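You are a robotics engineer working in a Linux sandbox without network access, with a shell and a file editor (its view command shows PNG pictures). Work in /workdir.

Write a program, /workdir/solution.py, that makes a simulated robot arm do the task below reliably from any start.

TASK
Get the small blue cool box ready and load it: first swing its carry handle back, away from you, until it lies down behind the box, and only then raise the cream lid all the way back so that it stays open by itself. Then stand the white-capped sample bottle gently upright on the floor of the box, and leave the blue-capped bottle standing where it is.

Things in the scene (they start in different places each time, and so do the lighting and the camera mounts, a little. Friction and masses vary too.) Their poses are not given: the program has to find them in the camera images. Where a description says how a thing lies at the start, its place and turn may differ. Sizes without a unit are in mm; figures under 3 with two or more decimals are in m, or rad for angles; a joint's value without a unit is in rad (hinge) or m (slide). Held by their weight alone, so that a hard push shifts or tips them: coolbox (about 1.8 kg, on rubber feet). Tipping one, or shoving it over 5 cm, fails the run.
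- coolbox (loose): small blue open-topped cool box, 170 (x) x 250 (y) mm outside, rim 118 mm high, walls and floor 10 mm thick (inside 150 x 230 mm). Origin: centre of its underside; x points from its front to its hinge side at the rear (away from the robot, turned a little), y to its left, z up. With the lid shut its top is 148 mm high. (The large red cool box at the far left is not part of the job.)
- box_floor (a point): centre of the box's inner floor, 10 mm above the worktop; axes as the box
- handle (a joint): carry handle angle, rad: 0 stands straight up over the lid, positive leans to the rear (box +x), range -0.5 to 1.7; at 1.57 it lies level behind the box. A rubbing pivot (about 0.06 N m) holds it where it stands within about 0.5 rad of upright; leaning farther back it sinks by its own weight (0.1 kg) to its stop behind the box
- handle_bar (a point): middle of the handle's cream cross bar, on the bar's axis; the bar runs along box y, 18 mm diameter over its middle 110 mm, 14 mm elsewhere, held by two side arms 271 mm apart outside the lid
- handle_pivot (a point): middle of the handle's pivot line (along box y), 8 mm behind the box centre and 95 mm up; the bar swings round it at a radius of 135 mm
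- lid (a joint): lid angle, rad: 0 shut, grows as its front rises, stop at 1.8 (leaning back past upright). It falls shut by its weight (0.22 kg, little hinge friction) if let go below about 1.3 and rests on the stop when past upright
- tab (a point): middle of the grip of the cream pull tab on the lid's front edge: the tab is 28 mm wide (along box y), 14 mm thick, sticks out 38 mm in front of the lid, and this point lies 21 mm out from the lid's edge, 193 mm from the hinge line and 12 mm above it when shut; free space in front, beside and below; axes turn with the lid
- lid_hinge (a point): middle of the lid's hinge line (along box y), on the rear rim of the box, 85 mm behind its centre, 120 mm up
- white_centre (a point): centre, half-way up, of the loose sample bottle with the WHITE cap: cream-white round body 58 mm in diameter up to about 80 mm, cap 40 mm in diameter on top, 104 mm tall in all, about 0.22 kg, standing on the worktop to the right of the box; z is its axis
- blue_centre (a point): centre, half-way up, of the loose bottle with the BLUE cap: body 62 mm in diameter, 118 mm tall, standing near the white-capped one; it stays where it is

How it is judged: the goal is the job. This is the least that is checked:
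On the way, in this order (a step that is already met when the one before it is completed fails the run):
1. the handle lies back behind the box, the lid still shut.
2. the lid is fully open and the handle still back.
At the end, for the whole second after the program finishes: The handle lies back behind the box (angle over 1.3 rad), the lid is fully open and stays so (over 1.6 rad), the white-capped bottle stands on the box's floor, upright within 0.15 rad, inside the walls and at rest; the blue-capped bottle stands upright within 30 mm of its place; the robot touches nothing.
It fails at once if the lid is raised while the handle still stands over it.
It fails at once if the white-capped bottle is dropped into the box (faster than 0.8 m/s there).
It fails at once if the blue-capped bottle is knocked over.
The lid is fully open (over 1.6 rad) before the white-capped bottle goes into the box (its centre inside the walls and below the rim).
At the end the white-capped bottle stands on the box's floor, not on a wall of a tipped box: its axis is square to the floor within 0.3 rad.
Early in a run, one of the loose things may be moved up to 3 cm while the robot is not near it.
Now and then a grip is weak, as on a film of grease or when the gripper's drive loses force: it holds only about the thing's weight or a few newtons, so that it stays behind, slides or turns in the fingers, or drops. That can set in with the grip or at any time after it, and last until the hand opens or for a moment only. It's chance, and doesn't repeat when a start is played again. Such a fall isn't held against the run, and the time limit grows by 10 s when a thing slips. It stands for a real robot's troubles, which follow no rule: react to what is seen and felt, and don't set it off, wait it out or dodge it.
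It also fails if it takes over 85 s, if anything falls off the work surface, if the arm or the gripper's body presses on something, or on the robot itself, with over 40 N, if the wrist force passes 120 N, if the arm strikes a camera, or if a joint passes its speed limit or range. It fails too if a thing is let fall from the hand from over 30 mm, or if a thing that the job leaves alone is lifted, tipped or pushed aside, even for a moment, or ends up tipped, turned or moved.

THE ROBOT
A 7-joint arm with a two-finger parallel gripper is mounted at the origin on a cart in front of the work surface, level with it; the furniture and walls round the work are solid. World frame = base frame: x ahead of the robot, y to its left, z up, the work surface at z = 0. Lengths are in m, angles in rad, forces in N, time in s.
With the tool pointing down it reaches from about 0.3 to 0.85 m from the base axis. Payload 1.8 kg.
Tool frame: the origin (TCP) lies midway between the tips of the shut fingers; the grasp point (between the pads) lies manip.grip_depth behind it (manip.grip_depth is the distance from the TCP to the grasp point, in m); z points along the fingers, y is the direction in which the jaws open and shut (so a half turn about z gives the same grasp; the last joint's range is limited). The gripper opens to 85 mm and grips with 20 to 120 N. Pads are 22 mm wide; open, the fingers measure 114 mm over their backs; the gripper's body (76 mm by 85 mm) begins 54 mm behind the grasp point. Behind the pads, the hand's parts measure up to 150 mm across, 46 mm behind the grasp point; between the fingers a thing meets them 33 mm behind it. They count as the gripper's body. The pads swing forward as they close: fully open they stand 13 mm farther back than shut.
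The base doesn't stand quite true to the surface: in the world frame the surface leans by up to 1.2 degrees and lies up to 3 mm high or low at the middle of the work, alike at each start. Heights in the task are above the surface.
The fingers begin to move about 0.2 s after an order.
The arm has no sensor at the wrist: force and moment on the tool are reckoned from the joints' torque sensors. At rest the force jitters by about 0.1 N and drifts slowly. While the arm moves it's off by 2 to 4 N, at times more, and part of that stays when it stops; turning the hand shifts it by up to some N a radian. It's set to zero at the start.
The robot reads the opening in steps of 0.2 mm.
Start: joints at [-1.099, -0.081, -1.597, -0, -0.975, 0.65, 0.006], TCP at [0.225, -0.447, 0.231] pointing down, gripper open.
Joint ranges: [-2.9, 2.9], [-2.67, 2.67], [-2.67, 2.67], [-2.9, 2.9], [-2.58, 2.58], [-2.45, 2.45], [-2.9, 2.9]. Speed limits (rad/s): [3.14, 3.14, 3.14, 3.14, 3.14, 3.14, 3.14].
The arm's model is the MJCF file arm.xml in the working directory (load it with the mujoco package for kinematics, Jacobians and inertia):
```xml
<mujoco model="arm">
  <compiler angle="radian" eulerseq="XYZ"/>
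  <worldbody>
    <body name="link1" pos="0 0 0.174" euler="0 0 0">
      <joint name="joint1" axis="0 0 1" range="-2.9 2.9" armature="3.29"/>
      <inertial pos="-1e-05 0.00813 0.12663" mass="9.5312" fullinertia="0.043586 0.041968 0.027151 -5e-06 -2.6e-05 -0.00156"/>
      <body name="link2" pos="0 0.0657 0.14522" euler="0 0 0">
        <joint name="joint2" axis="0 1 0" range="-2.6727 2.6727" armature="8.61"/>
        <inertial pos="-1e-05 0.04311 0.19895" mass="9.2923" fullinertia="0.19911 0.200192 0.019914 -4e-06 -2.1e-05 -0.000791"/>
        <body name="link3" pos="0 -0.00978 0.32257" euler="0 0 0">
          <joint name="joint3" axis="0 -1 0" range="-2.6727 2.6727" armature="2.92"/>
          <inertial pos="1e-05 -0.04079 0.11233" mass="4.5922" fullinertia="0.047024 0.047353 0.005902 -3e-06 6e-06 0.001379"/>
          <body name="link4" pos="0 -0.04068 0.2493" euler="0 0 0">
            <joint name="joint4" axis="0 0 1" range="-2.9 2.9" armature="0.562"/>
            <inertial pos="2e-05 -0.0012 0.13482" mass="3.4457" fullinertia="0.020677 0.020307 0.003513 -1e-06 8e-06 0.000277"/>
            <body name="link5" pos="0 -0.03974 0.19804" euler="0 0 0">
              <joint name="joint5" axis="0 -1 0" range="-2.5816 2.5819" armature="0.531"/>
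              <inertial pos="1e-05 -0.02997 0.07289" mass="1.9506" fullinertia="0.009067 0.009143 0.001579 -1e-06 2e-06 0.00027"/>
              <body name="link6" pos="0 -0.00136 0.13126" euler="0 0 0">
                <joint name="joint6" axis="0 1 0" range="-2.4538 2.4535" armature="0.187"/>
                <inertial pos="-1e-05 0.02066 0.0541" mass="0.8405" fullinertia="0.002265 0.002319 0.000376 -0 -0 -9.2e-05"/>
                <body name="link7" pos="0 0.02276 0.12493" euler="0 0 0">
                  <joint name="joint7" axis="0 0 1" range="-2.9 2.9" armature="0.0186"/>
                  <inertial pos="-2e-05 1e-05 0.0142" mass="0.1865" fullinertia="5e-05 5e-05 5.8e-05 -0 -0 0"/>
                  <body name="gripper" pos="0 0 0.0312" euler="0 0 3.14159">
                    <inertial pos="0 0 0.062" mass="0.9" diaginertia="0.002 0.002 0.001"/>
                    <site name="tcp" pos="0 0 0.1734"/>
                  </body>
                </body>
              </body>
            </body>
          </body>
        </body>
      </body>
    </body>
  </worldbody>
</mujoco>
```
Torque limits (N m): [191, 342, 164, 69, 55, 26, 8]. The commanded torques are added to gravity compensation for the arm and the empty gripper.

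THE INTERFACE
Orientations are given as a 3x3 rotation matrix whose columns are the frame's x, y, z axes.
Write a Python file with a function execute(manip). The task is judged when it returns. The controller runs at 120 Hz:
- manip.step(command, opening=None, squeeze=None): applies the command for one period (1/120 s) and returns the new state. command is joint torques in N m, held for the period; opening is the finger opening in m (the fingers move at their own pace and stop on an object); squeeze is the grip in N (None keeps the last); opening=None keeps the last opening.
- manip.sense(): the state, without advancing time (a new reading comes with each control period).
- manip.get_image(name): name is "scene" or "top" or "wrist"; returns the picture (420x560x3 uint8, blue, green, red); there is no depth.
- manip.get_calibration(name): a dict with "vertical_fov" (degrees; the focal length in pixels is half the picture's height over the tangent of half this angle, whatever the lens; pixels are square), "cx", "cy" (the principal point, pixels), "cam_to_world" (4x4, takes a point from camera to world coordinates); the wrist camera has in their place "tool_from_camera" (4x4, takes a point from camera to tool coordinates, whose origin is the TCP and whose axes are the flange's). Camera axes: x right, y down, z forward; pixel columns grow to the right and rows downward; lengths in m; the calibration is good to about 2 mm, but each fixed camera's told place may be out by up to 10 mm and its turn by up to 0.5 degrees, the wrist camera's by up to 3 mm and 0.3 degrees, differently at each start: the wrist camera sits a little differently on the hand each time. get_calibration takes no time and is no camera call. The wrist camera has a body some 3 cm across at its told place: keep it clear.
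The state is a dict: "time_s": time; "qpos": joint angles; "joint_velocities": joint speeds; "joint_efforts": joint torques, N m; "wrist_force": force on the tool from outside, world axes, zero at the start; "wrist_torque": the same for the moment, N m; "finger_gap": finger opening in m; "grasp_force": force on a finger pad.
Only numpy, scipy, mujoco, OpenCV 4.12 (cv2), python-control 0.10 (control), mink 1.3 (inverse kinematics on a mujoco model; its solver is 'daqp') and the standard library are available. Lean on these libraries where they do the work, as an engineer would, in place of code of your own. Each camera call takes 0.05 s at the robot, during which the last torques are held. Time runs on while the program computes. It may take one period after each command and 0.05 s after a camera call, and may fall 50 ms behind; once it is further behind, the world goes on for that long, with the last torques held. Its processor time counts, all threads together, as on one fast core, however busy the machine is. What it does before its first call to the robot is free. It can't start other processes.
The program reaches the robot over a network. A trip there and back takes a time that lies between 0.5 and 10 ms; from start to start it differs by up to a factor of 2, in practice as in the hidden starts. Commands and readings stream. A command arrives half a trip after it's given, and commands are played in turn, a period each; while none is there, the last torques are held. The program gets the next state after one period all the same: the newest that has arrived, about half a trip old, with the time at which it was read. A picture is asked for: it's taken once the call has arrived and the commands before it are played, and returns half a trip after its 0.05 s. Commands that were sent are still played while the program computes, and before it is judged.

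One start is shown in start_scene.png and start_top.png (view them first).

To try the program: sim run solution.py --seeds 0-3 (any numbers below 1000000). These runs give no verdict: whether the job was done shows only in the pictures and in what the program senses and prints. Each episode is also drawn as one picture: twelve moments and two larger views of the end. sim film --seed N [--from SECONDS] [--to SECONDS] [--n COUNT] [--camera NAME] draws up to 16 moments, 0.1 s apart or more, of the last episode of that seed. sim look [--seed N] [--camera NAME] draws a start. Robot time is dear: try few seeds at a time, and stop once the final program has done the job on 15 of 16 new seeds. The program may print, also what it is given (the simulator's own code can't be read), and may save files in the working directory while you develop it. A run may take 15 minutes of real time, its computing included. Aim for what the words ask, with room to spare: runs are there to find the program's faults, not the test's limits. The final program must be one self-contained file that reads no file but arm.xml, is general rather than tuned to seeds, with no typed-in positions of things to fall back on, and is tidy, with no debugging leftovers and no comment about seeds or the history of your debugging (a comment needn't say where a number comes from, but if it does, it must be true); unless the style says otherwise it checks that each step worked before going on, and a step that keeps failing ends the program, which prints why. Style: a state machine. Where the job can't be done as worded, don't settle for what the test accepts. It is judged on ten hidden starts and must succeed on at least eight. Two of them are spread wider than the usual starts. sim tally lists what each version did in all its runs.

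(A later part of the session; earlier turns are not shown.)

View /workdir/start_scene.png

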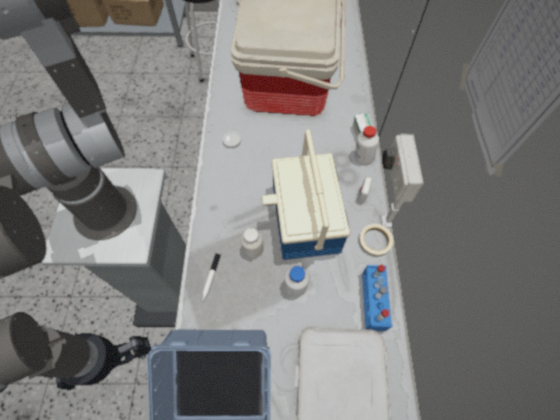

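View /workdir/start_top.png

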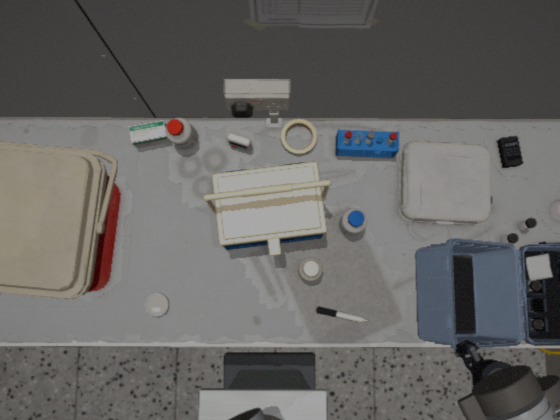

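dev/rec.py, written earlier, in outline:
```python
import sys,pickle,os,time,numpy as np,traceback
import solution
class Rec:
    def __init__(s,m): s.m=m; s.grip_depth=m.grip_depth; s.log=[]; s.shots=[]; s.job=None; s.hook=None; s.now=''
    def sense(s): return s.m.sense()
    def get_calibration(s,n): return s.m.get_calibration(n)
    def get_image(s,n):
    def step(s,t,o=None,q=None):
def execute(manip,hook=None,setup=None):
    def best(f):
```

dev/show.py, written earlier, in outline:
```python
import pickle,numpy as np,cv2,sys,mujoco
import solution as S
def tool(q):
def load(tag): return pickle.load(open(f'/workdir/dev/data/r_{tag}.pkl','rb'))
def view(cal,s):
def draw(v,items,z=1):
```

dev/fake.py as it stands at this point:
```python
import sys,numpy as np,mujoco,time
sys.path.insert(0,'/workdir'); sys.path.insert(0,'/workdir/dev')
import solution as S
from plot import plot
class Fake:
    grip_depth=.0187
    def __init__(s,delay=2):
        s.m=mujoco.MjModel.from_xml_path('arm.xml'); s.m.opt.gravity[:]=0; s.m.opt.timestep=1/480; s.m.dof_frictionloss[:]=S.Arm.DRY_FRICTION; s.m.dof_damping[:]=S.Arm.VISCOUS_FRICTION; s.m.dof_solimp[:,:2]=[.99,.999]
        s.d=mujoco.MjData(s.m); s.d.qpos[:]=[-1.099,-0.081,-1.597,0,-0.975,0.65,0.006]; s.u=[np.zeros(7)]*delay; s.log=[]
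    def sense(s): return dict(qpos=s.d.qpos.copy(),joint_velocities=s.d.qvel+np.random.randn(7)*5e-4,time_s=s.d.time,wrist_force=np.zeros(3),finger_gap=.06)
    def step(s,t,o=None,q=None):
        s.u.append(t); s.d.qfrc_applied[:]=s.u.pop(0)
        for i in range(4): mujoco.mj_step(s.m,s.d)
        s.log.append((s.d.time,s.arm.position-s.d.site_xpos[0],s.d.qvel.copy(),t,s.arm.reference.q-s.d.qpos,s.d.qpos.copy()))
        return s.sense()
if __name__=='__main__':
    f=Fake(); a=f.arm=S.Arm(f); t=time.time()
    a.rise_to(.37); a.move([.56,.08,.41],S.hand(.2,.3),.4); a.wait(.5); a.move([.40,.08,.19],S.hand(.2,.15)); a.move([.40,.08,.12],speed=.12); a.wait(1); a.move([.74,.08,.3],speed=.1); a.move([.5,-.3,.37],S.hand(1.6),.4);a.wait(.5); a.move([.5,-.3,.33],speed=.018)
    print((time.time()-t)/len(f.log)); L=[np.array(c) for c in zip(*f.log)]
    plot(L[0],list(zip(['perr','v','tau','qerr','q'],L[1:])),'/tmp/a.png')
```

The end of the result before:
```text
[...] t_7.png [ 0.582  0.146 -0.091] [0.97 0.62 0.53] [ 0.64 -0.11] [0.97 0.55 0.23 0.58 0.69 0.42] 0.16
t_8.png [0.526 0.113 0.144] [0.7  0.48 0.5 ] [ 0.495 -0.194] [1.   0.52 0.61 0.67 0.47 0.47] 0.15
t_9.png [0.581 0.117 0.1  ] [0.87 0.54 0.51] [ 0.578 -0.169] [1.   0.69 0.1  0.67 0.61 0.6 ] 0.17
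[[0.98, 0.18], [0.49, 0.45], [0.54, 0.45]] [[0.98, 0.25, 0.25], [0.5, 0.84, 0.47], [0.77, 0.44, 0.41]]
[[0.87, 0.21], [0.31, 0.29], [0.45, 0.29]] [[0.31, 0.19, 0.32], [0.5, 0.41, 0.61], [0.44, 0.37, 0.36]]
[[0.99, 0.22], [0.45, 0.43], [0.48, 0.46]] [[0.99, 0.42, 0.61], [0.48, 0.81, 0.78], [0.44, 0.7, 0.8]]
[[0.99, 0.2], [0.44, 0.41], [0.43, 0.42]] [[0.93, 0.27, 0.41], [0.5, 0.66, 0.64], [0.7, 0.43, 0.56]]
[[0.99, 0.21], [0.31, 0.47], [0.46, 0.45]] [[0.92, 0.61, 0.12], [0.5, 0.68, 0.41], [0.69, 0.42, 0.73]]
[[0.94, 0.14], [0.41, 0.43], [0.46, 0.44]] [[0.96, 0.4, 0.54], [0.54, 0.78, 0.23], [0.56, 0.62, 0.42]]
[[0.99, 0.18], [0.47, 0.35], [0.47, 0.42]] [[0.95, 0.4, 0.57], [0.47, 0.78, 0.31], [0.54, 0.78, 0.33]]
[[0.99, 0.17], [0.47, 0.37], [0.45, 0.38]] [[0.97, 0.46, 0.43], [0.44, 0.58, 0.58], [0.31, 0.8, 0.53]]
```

```bash
cd /workdir; cat > dev/drops.py <<'E'
import sys; sys.path.insert(0,'/workdir/dev')
import rec, numpy as np
def make(events):
    """events: list of (state, condition); each fires once, in order, opening the fingers briefly."""
    ev=list(events); until=[-1]
    def hook(r,o):
        t=r.job.arm.state['time_s']
        if ev and r.now==ev[0][0] and t>until[0]+1 and ev[0][1](r.job):
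            ev.pop(0); until[0]=t+0.12; print('   ** forced drop at %.2f'%t,r.job.arm.position)
        return r.job.arm.gap+0.02 if t<until[0] else o
    return hook
E
cat > dev/dropA.py <<'E'
import sys; sys.path.insert(0,'/workdir/dev')
import rec, drops
def execute(m): rec.execute(m,drops.make([('open_lid',lambda j:j.arm.gap<.03 and j.arm.position[2]>.2),('carry_bottle',lambda j:j.to_box(j.arm.position)[1]>-.165)]))
E
sim run dev/rec.py --seeds 45; sim run dev/dropA.py --seeds 6
```

```text
seed 45: ran (38.03 s, 1.89 s of it while the program computed)
  peaks (forces smoothed over 0.04 s; joint_speed as a share of its limit): {'wrist_N': 6.91, 'joint_speed': 0.5}
  printed:
      0.00 s  find_box
                scores [[0.95, 0.76, 0.73]] box [0.6116 0.0171 0.     0.1256 0.     0.     0.     0.    ] bottle None
      0.31 s  assess
                scores [[0.89], [0.89]] box [ 0.5933 -0.0062  0.0011  0.1241  0.0073 -0.0278  0.      0.    ] bottle None
      3.38 s  push_handle
      8.76 s  check_handle
                scores [[0.98], [0.98]] box [ 0.5933 -0.0063  0.001   0.1237  0.0078 -0.0267  0.      0.    ] bottle None
     10.69 s  open_lid
                scores [[1.0]] box [ 0.5933 -0.0057  0.001   0.1246  0.0078 -0.0267  0.      0.    ] bottle None
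     18.54 s  check_lid
                scores [[0.95, 0.49], [0.95, 0.49]] box [ 0.5912 -0.0078  0.001   0.122   0.0078 -0.0267  0.      1.8184] bottle None
     20.12 s  find_bottle
                scores [[0.98, 0.4, 0.19], [0.95, 0.2]] box [ 0.5912 -0.0078  0.001   0.122   0.0078 -0.0267  0.      1.8184] bottle [ 0.5649 -0.1822  0.058   0.      0.    ]
     23.61 s  plan_transfer
     23.61 s  grip_bottle
                scores [[0.91]] box [ 0.5912 -0.0078  0.001   0.122   0.0078 -0.0267  0.      1.8184] bottle [ 0.5649 -0.1822  0.058   0.      0.    ]
     28.75 s  carry_bottle
     30.85 s  set_down_bottle
     34.93 s  check_bottle
                scores [[0.97, 0.49], [0.79, 0.08]] box [ 0.5929 -0.0071  0.001   0.122   0.0078 -0.0267  0.      1.8044] bottle [ 0.5813 -0.0087  0.0631  0.      0.    ]
     36.17 s  done: handle back, lid open, bottle standing in the box
    tag 31985
seed 45 drawn, picture: /workdir/pics/film_19_45.png
1 run
seed 6: ran (44.63 s, 3.34 s of it while the program computed)
  peaks (forces smoothed over 0.04 s; joint_speed as a share of its limit): {'wrist_N': 6.76, 'joint_speed': 0.59}
  printed:
      0.00 s  find_box
                scores [[0.79, 0.67, 0.59]] box [ 0.5523  0.1163  0.     -0.0464  0.      0.      0.      0.    ] bottle None
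      0.31 s  assess
                scores [[0.92], [0.92]] box [ 0.5526  0.1172  0.0029 -0.0483 -0.001  -0.0121  0.      0.    ] bottle None
      3.49 s  push_handle
      8.79 s  check_handle
                scores [[0.98], [0.98]] box [ 0.5525  0.1168  0.0026 -0.0475 -0.0026 -0.0175  0.      0.    ] bottle None
     10.72 s  open_lid
       ** forced drop at 15.53 [0.4684 0.124  0.201 ]
                scores [[1.0]] box [ 0.5537  0.1169  0.0026 -0.0478 -0.0026 -0.0175  0.      0.    ] bottle None
     16.08 s  open_lid failed: the tab slipped out at 0.81 rad
     17.38 s  assess
                scores [[0.92], [0.92]] box [ 0.5527  0.1168  0.0029 -0.0484 -0.0025 -0.0165  0.      0.    ] bottle None
     18.16 s  open_lid
                scores [[1.0]] box [ 0.5536  0.1169  0.0029 -0.0484 -0.0025 -0.0165  0.      0.    ] bottle None
     25.99 s  check_lid
                scores [[0.97, 0.45], [0.97, 0.45]] box [ 0.5523  0.1163  0.0029 -0.0513 -0.0025 -0.0165  0.      1.812 ] bottle None
     27.58 s  find_bottle
                scores [[0.95, 0.3, 0.21], [0.99, 0.26]] box [ 0.5523  0.1163  0.0029 -0.0513 -0.0025 -0.0165  0.      1.812 ] bottle [ 0.5116 -0.1901  0.0599  0.      0.    ]
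     30.81 s  plan_transfer
     30.81 s  grip_bottle
                scores [[1.0]] box [ 0.5523  0.1163  0.0029 -0.0513 -0.0025 -0.0165  0.      1.812 ] bottle [ 0.5116 -0.1901  0.0599  0.      0.    ]
     34.86 s  carry_bottle
       ** forced drop at 36.73 [ 0.5255 -0.0465  0.2458]
     37.27 s  carry_bottle failed: the bottle slipped out
     38.61 s  assess
                scores [[0.98, 0.48], [0.98, 0.76, 0.68]] box [ 0.5522  0.1161  0.0029 -0.0504 -0.0025 -0.0165  0.      1.8119] bottle [0.5239 0.15   0.0419 1.5988 1.5708]
     39.88 s  plan_transfer
     39.88 s  plan_transfer failed: the bottle has toppled where the hand cannot get at it
     40.62 s  assess
                scores [[0.97, 0.45], [1.0, 0.77, 0.59]] box [ 0.5523  0.1163  0.0029 -0.0516 -0.0025 -0.0165  0.      1.813 ] bottle [0.5219 0.1503 0.0419 1.5943 1.5708]
     40.99 s  plan_transfer
     40.99 s  plan_transfer failed: the bottle has toppled where the hand cannot get at it
     41.62 s  assess
                scores [[0.98, 0.47], [1.0, 0.79, 0.59]] box [ 0.5525  0.117   0.0029 -0.0499 -0.0025 -0.0165  0.      1.8112] bottle [0.5227 0.1503 0.0419 1.582  1.5708]
     41.98 s  plan_transfer
     41.98 s  plan_transfer failed: the bottle has toppled where the hand cannot get at it
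     41.98 s  assess
                scores [[0.99, 0.48], [1.0, 0.78, 0.58]] box [ 0.5524  0.1161  0.0029 -0.0503 -0.0025 -0.0165  0.      1.8114] bottle [0.5223 0.1505 0.0419 1.5898 1.5708]
     42.77 s  plan_transfer
     42.77 s  plan_transfer failed: the bottle has toppled where the hand cannot get at it
     42.77 s  giving up: plan_transfer failed 4 times, last because the bottle has toppled where the hand cannot get at it
    tag 53787
seed 6 drawn, picture: /workdir/pics/film_20_6.png
1 run
```

View /workdir/pics/film_20_6.png

View /workdir/pics/film_19_45.png

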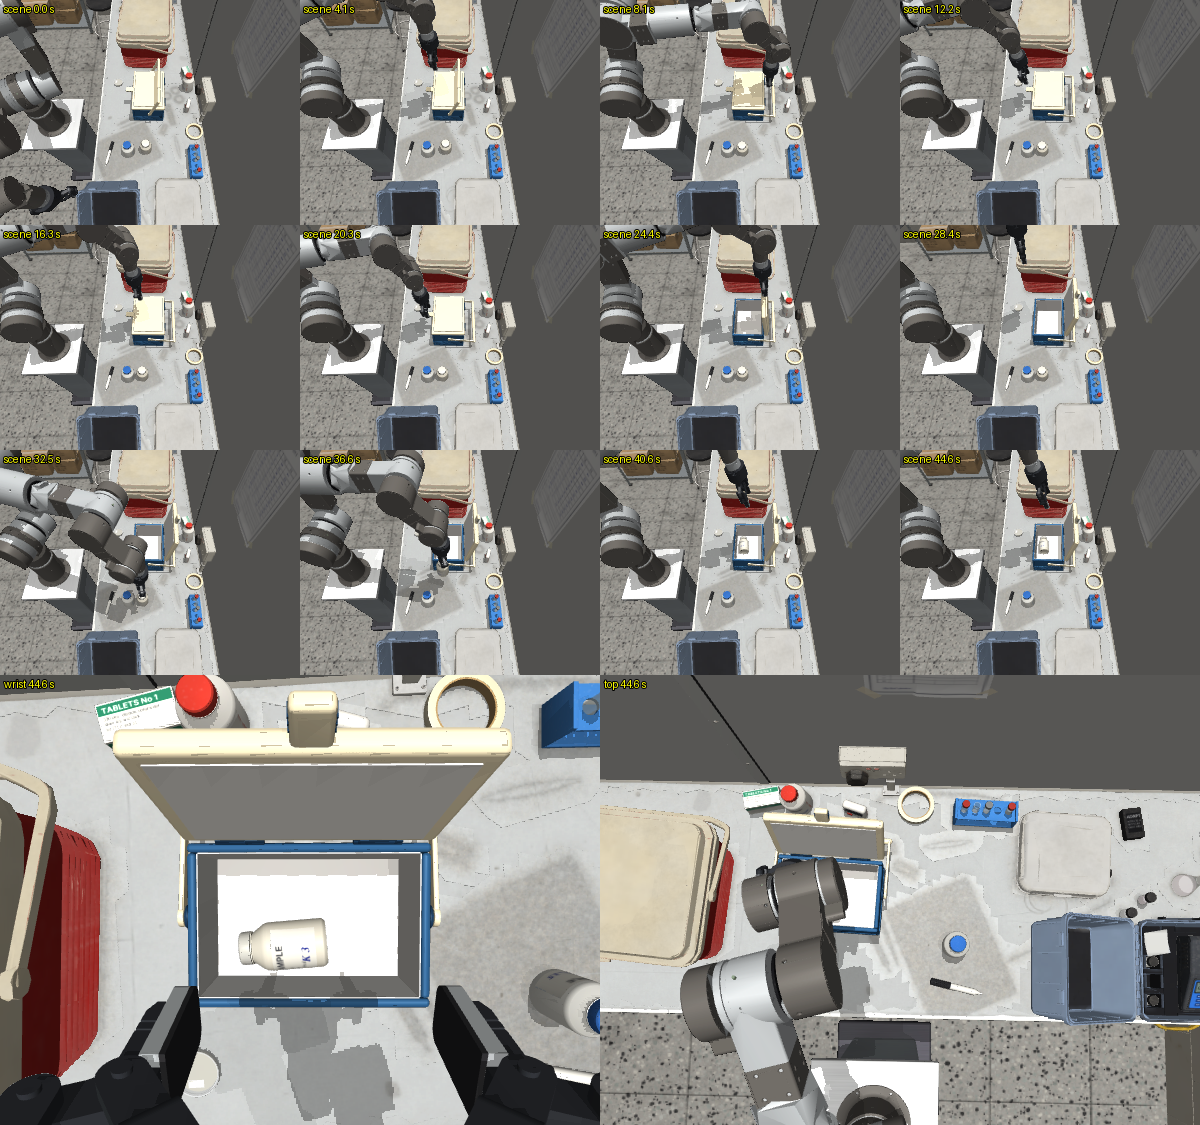

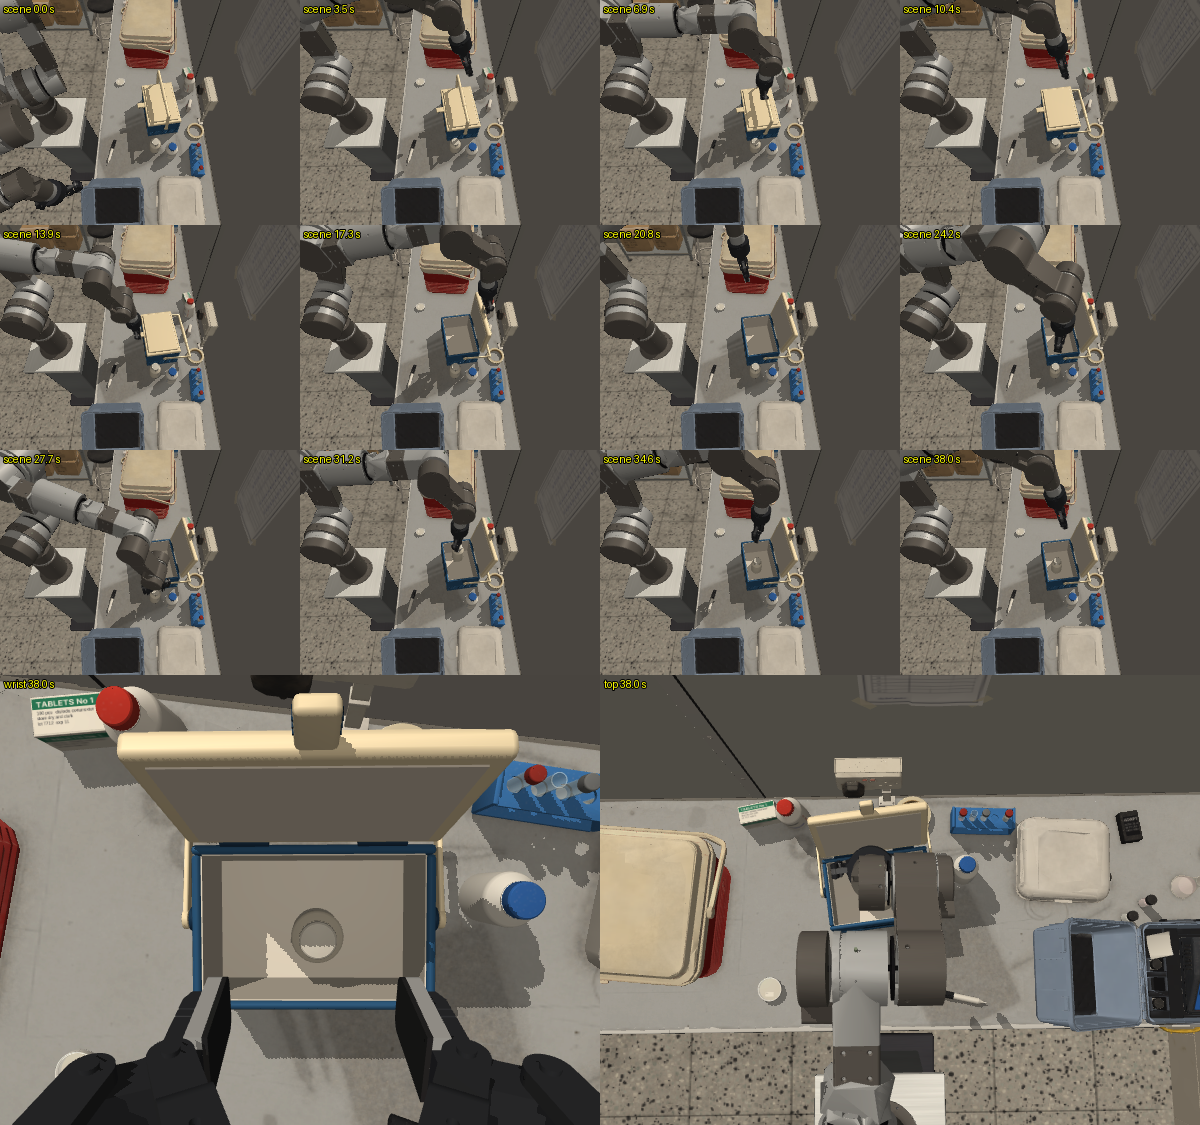

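```bash
cd /workdir; cat > dev/t_plan.py <<'E'
import sys,glob,time; sys.path.insert(0,'dev')
from show import *
from fake import Fake
from collections import Counter
np.set_printoptions(precision=3,suppress=True,linewidth=200)
rng=np.random.default_rng(0);C=Counter();T=[]
for tag in ['09207','36102','58002','78290','81318','93584','95400']:
    cal,shots,log=load(tag);f=Fake();j=S.Job(f);f.arm=j.arm;j.box=shots[7]['box'];b=shots[8]['bottle']
    j.bottle_home=j.ground(b);j.clutter=S.blue_things(view(cal,shots[0]),lambda p:j.in_box(p,.05))
    j.arm.rise_to(.37)
    for where in ['table']*10+['box']*4:
        while True:
            xy=j.to_world([rng.uniform(-.1,.08),rng.uniform(-.33,-.17),0] if where=='table' else [rng.uniform(-.04,.04),rng.uniform(-.07,.07),0])
            j.bottle=np.r_[j.ground(xy)+S.UP*.029,rng.uniform(-3.14,3.14),np.pi/2];V=S.BOTTLE.place(j.bottle)
            if (j.in_box(V,-.004).all() if where=='box' else not j.in_box(V,.02).any() and S.clearance(np.c_[V,0*V[:,0]],j.clutter)>.008): break
        j.arm.move(np.r_[xy[:2],.37],S.hand(0));t=time.time()
        try: tr=j.plan_righting(); r='relay' if tr.result[4] else 'stand'
        except S.StepFailed: r='none'
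        T.append(time.time()-t);C[where,r]+=1
        if where=='table':print(tag,j.to_box(j.bottle),round(j.bottle[3],1),r,round(T[-1],1))
print(C,max(T))
E
python dev/t_plan.py
```

```text
09207 [ 0.015 -0.287] -2.9 stand 0.3
09207 [-0.097 -0.2  ] 2.6 relay 0.2
09207 [ 0.009 -0.213] 0.3 relay 0.2
09207 [ 0.068 -0.199] -3.1 none 0.1
09207 [ 0.054 -0.325] 1.4 relay 0.2
09207 [-0.068 -0.192] 0.3 relay 0.2
09207 [-0.046 -0.262] -3.0 relay 0.2
09207 [-0.078 -0.223] 0.9 relay 0.2
09207 [ 0.011 -0.269] 3.1 relay 0.2
09207 [ 0.077 -0.22 ] 0.9 relay 0.2
36102 [-0.085 -0.197] 1.8 relay 0.2
36102 [-0.057 -0.19 ] -2.8 none 0.1
36102 [-0.04  -0.306] -0.3 relay 0.2
36102 [-0.027 -0.298] -2.6 stand 0.1
36102 [ 0.004 -0.282] 1.1 relay 0.5
36102 [-0.081 -0.229] 2.7 relay 0.3
36102 [-0.021 -0.177] -0.0 none 0.0
36102 [-0.023 -0.231] 3.1 relay 0.2
36102 [-0.01  -0.245] 1.8 none 0.0
36102 [-0.025 -0.212] 1.3 relay 0.2
58002 [ 0.001 -0.289] -1.6 stand 0.1
58002 [ 0.06  -0.294] -2.4 stand 0.2
58002 [-0.048 -0.236] 0.3 relay 0.2
58002 [ 0.046 -0.24 ] -1.3 stand 0.1
58002 [-0.026 -0.199] 0.8 relay 0.2
58002 [ 0.007 -0.194] -2.2 stand 0.2
58002 [-0.027 -0.184] -2.9 none 0.1
58002 [ 0.048 -0.264] 2.1 none 0.0
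58002 [-0.098 -0.272] -2.6 stand 0.1
58002 [ 0.017 -0.286] 1.3 relay 0.3
78290 [ 0.004 -0.299] 0.2 relay 0.2
78290 [-0.006 -0.316] 3.0 stand 0.3
78290 [ 0.003 -0.329] 1.7 stand 0.2
78290 [ 0.076 -0.236] -1.1 none 0.0
78290 [-0.066 -0.222] -1.9 stand 0.2
78290 [ 0.004 -0.234] 2.9 relay 0.3
78290 [-0.087 -0.25 ] 1.5 relay 0.8
78290 [-0.068 -0.268] -2.7 relay 0.2
78290 [ 0.031 -0.316] -0.7 relay 0.1
78290 [ 0.057 -0.254] 2.6 relay 0.2
81318 [ 0.018 -0.184] -2.7 stand 0.2
81318 [ 0.079 -0.205] -0.1 none 0.0
81318 [-0.024 -0.19 ] -2.6 stand 0.2
81318 [ 0.028 -0.204] 1.9 relay 0.7
81318 [-0.042 -0.203] -1.7 stand 0.2
81318 [-0.035 -0.263] 0.3 relay 0.3
81318 [-0.08  -0.265] -3.1 relay 0.5
81318 [ 0.034 -0.194] -2.3 stand 0.2
81318 [ 0.027 -0.199] 3.0 none 0.0
81318 [ 0.052 -0.262] 3.0 none 0.0
93584 [-0.037 -0.303] -0.7 relay 0.2
93584 [-0.077 -0.214] -1.4 stand 0.1
93584 [-0.066 -0.192] 0.4 relay 0.2
93584 [-0.013 -0.186] -2.6 stand 0.2
93584 [ 0.021 -0.272] -1.1 none 0.0
93584 [ 0.07  -0.298] 0.1 none 0.0
93584 [-0.096 -0.304] 2.4 relay 0.3
93584 [ 0.    -0.328] 1.3 relay 0.2
93584 [-0.087 -0.291] 0.5 relay 0.2
93584 [-0.029 -0.171] 2.7 none 0.0
95400 [-0.081 -0.258] -0.7 relay 0.2
95400 [-0.058 -0.21 ] 0.9 relay 0.2
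95400 [ 0.053 -0.198] -0.7 none 0.0
95400 [-0.016 -0.198] 1.1 relay 0.2
95400 [ 0.064 -0.198] -2.0 relay 0.2
95400 [-0.083 -0.329] -1.1 relay 0.2
95400 [-0.069 -0.236] 2.9 relay 0.3
95400 [ 0.077 -0.196] 1.7 relay 0.2
95400 [ 0.06  -0.229] -0.9 none 0.0
95400 [-0.069 -0.238] 0.2 relay 0.2
Counter({('table', 'relay'): 39, ('box', 'none'): 21, ('table', 'stand'): 16, ('table', 'none'): 15, ('box', 'relay'): 7}) 0.7862398624420166
```

```bash
cd /workdir; cat > dev/dropB.py <<'E'
import sys; sys.path.insert(0,'/workdir/dev')
import rec, drops
def execute(m): rec.execute(m,drops.make([('carry_bottle',lambda j:j.arm.position[2]>.22 and j.to_box(j.arm.position)[1]>-.235)]))
E
sim run dev/dropB.py --seeds 9,10 | cut -c1-200
```

```text
seed 9: stopped at 85.00 s: out of time (85.0 s, 4.7 s of it while the program computed)
  peaks (forces smoothed over 0.04 s; joint_speed as a share of its limit): {'wrist_N': 8.32, 'joint_speed': 0.57}
  printed:
      0.00 s  find_box
                scores [[0.89, 0.71, 0.69]] box [0.5718 0.1258 0.     0.1045 0.     0.     0.     0.    ] bottle None
      0.31 s  assess
                scores [[0.93], [0.93]] box [ 0.5616  0.118   0.001   0.1114 -0.002  -0.0186  0.      0.    ] bottle None
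      3.53 s  push_handle
      8.92 s  check_handle
                scores [[0.98], [0.98]] box [ 0.5613  0.118   0.0007  0.1115 -0.0021 -0.0188  0.      0.    ] bottle None
     10.85 s  open_lid
                scores [[1.0]] box [ 0.5612  0.118   0.0007  0.1111 -0.0021 -0.0188  0.      0.    ] bottle None
     18.69 s  check_lid
                scores [[0.96, 0.45], [0.96, 0.45]] box [ 0.5603  0.118   0.0007  0.107  -0.0021 -0.0188  0.      1.8159] bottle None
     20.28 s  find_bottle
                scores [[0.95, 0.58, 0.21], [0.98, 0.16]] box [ 0.5603  0.118   0.0007  0.107  -0.0021 -0.0188  0.      1.8159] bottle [ 0.549  -0.1476  0.0577  0.      0.    ]
     23.46 s  plan_transfer
     23.46 s  grip_bottle
                scores [[0.98]] box [ 0.5603  0.118   0.0007  0.107  -0.0021 -0.0188  0.      1.8159] bottle [ 0.549  -0.1476  0.0577  0.      0.    ]
     27.88 s  carry_bottle
       ** forced drop at 29.26 [ 0.5487 -0.1191  0.2437]
     29.84 s  carry_bottle failed: the bottle slipped out
     31.19 s  assess
                scores [[0.94, 0.43], []] box [ 0.5594  0.1181  0.0007  0.106  -0.0021 -0.0188  0.      1.8225] bottle [ 0.549  -0.1476  0.0577  0.      0.    ]
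     32.53 s  find_bottle
                scores [[0.94, 0.9, 0.72], [0.88, 0.72, 0.63]] box [ 0.5594  0.1181  0.0007  0.106  -0.0021 -0.0188  0.      1.8225] bottle [ 0.6085 -0.1826  0.0355 -1.4025  1.5708]
     36.52 s  plan_transfer
     36.52 s  grip_bottle
                scores [[0.87]] box [ 0.5594  0.1181  0.0007  0.106  -0.0021 -0.0188  0.      1.8225] bottle [ 0.6085 -0.1826  0.0355 -1.4025  1.5708]
     42.31 s  carry_bottle
     44.89 s  set_down_bottle
     50.83 s  check_bottle
                scores [[0.9, 0.61, 0.54]] box [ 0.5594  0.1181  0.0007  0.106  -0.0021 -0.0188  0.      1.8225] bottle [ 0.5504 -0.147   0.0347 -1.41    1.5708]
     52.87 s  plan_transfer
     52.87 s  grip_bottle
                scores [[0.85]] box [ 0.5594  0.1181  0.0007  0.106  -0.0021 -0.0188  0.      1.8225] bottle [ 0.5504 -0.147   0.0347 -1.41    1.5708]
     59.17 s  carry_bottle
     63.19 s  set_down_bottle
     68.47 s  check_bottle
                scores [[0.97, 0.62, 0.61]] box [ 0.5594  0.1181  0.0007  0.106  -0.0021 -0.0188  0.      1.8225] bottle [ 0.5505 -0.1525  0.0577  0.      0.    ]
     71.62 s  plan_transfer
     71.62 s  grip_bottle
                scores [[0.98]] box [ 0.5594  0.1181  0.0007  0.106  -0.0021 -0.0188  0.      1.8225] bottle [ 0.5505 -0.1525  0.0577  0.      0.    ]
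     76.25 s  carry_bottle
     78.83 s  set_down_bottle
     82.89 s  check_bottle
                scores [[0.94, 0.44], [0.93]] box [ 0.5591  0.1178  0.0007  0.1064 -0.0021 -0.0188  0.      1.825 ] bottle [0.5494 0.1172 0.0627 0.     0.    ]
     84.15 s  done: handle back, lid open, bottle standing in the box
    tag 94917
seed 10: stopped at 41.65 s: the arm or the gripper's body pressed on something with over 40 N (arm wrist1 on instrument_case_c34) (41.65 s, 3.03 s of it while the program computed)
  peaks (forces smoothed over 0.04 s; joint_speed as a share of its limit): {'wrist_N': 10.57, 'joint_speed': 0.58}
  printed:
      0.00 s  find_box
                scores [[0.96, 0.78, 0.73]] box [ 0.5409  0.0821  0.     -0.1421  0.      0.      0.      0.    ] bottle None
      0.31 s  assess
                scores [[0.93], [0.93]] box [ 0.5398  0.0803 -0.0012 -0.1378 -0.0011 -0.0116  0.      0.    ] bottle None
      3.48 s  push_handle
      8.86 s  check_handle
                scores [[0.97], [0.97]] box [ 0.5254  0.0905 -0.0013 -0.1395  0.0013 -0.0095  0.      0.    ] bottle None
     10.79 s  open_lid
                scores [[1.0]] box [ 0.5257  0.0909 -0.0013 -0.1392  0.0013 -0.0095  0.      0.    ] bottle None
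     18.65 s  check_lid
                scores [[0.98, 0.51], [0.98, 0.51]] box [ 0.5253  0.0916 -0.0013 -0.1407  0.0013 -0.0095  0.      1.8092] bottle None
     20.23 s  find_bottle
                scores [[0.94, 0.32, 0.27], [0.98, 0.33]] box [ 0.5253  0.0916 -0.0013 -0.1407  0.0013 -0.0095  0.      1.8092] bottle [ 0.5027 -0.3043  0.0545  0.      0.    ]
     23.61 s  plan_transfer
     23.61 s  grip_bottle
                scores [[1.0]] box [ 0.5253  0.0916 -0.0013 -0.1407  0.0013 -0.0095  0.      1.8092] bottle [ 0.5027 -0.3043  0.0545  0.      0.    ]
     28.02 s  carry_bottle
       ** forced drop at 30.35 [ 0.4825 -0.1394  0.2405]
     30.93 s  carry_bottle failed: the bottle slipped out
     32.28 s  assess
                scores [[0.99, 0.49], []] box [ 0.5257  0.0915 -0.0013 -0.1406  0.0013 -0.0095  0.      1.8071] bottle [ 0.5027 -0.3043  0.0545  0.      0.    ]
     33.65 s  find_bottle
                scores [[0.91, 0.88, 0.71], [0.91, 0.8, 0.63]] box [ 0.5257  0.0915 -0.0013 -0.1406  0.0013 -0.0095  0.      1.8071] bottle [ 0.4828 -0.117   0.0297 -1.8719  1.5708]
     37.45 s  plan_transfer
     37.45 s  grip_bottle
seed 9 drawn, picture: /workdir/pics/film_22_9.png
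seed 10 drawn, picture: /workdir/pics/film_22_10.png
2 run
```

View /workdir/pics/film_22_10.png

```bash
cd /workdir; sim film --seed 9 --from 29 --to 84 --n 16; ls -t dev/data | head -3
```

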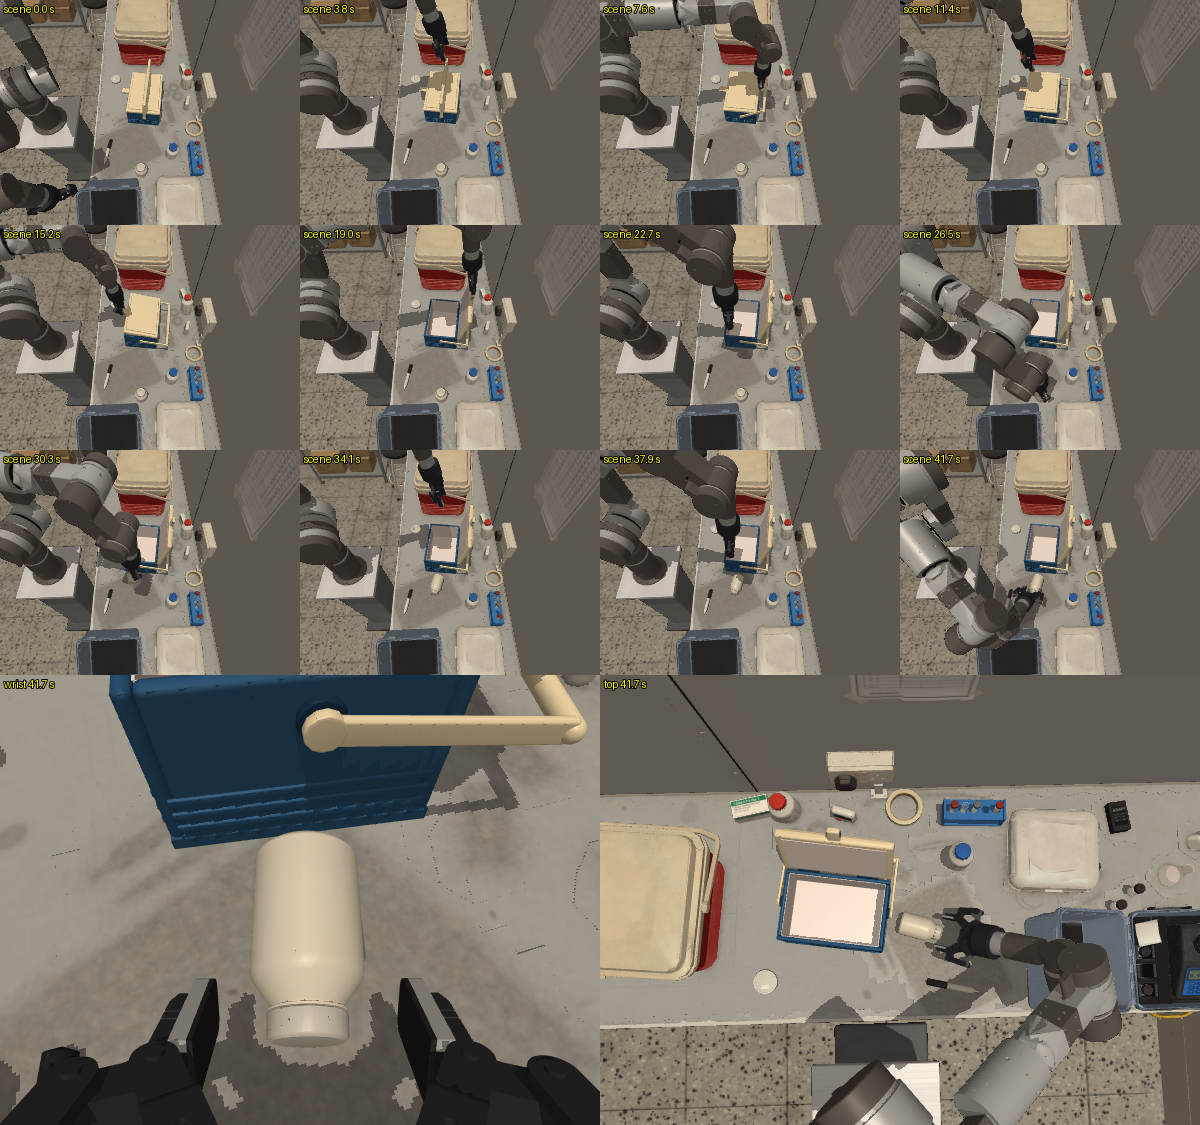

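```text
picture: /workdir/pics/part_0_9.png
r_94917.pkl
r_53787.pkl
r_31985.pkl
```

View /workdir/pics/part_0_9.png

```bash
cd /workdir; cat > /tmp/t7.py <<'E'
import sys; sys.path.insert(0,'dev')
from show import *
np.set_printoptions(precision=3,suppress=True,linewidth=200)
cal,shots,log=load('58002');top,sc=view(cal,shots[0]),view(cal,shots[1])
a=cv2.resize(top.im[130:360,380:560],None,fx=4,fy=4,interpolation=cv2.INTER_CUBIC);b=cv2.resize(sc.im[300:420,130:400],None,fx=4,fy=4,interpolation=cv2.INTER_CUBIC)
o=np.zeros((920,1800,3),np.uint8);o[:,:720]=a;o[:480,720:]=b;cv2.imwrite('/tmp/a.png',o)
cal,shots,log=load('94917')
from fake import Fake
f=Fake();j=S.Job(f);f.arm=j.arm;j.box=np.array([ 0.5257,0.0915,-0.0013,-0.1406,0.0013,-0.0095,0,1.8071]);j.bottle=np.array([0.4828,-0.117,0.0297,-1.8719,1.5708]);j.bottle_home=np.array([.5027,-.3043,.003]);j.clutter=S.blue_things(top,lambda p:p[1]>-.12)
j.arm.rise_to(.37);j.arm.move([.48,-.117,.37],S.hand(0));tr=j.plan_righting();j.arm.move(*tr.poses[1]);j.arm.move(*tr.poses[0]);print(j.arm.reference.data.xpos,j.arm.reference.q,tr.poses[0][0])
c=j.clutter[j.clutter[:,2]>.2];print(c.min(0),c.max(0))
E
python /tmp/t7.py
```

View /tmp/a.png

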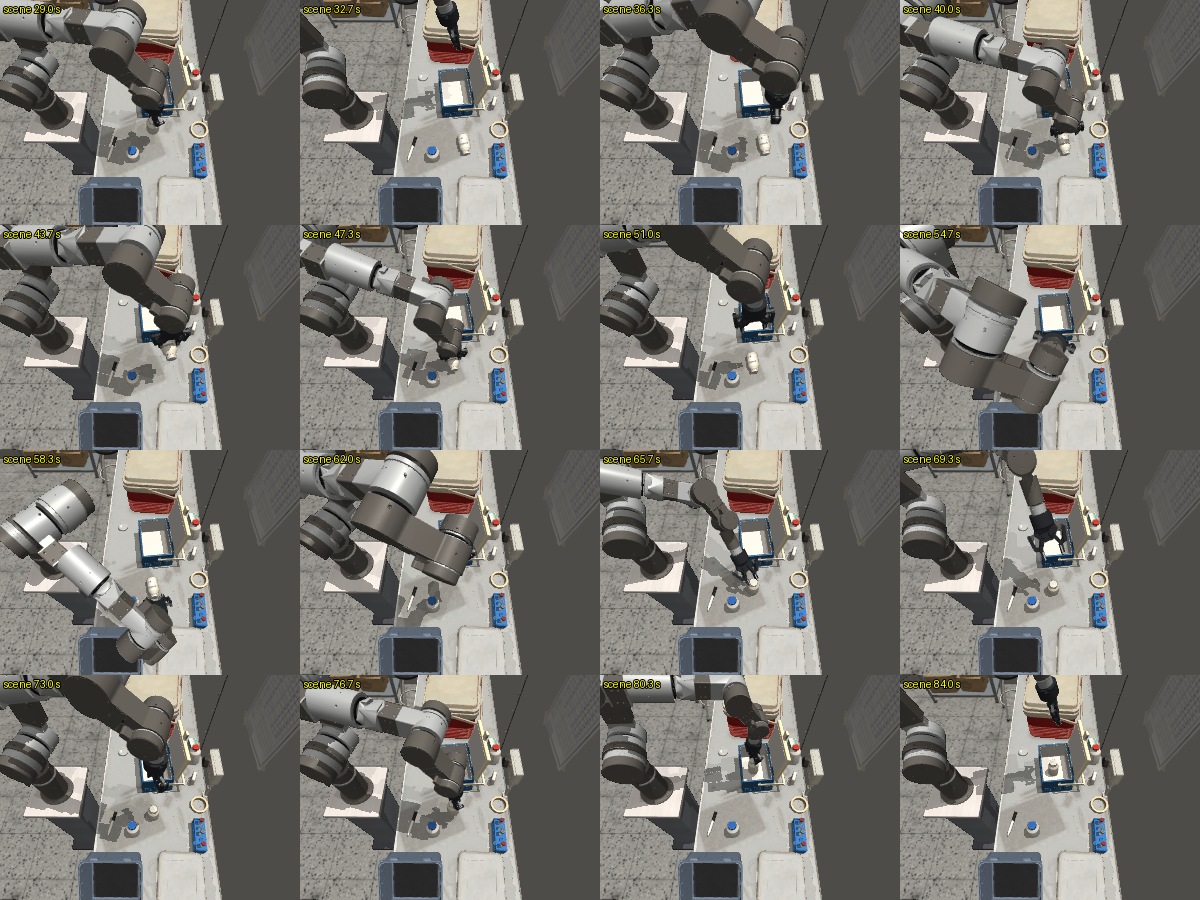

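```text
[[ 0.     0.     0.   ]
 [ 0.     0.     0.174]
 [ 0.05   0.043  0.319]
 [ 0.136 -0.073  0.608]
 [ 0.244 -0.263  0.481]
 [ 0.322 -0.404  0.359]
 [ 0.384 -0.381  0.246]
 [ 0.429 -0.291  0.169]
 [ 0.435 -0.269  0.147]] [-0.866  0.461 -1.645  0.641 -0.935  0.6   -2.328] [ 0.472 -0.152  0.025]
Traceback (most recent call last):
  File "/tmp/t7.py", line 11, in <module>
    c=j.clutter[j.clutter[:,2]>.2];print(c.min(0),c.max(0))
                                         ~~~~~^^^
ValueError: zero-size array to reduction operation minimum which has no identity
```

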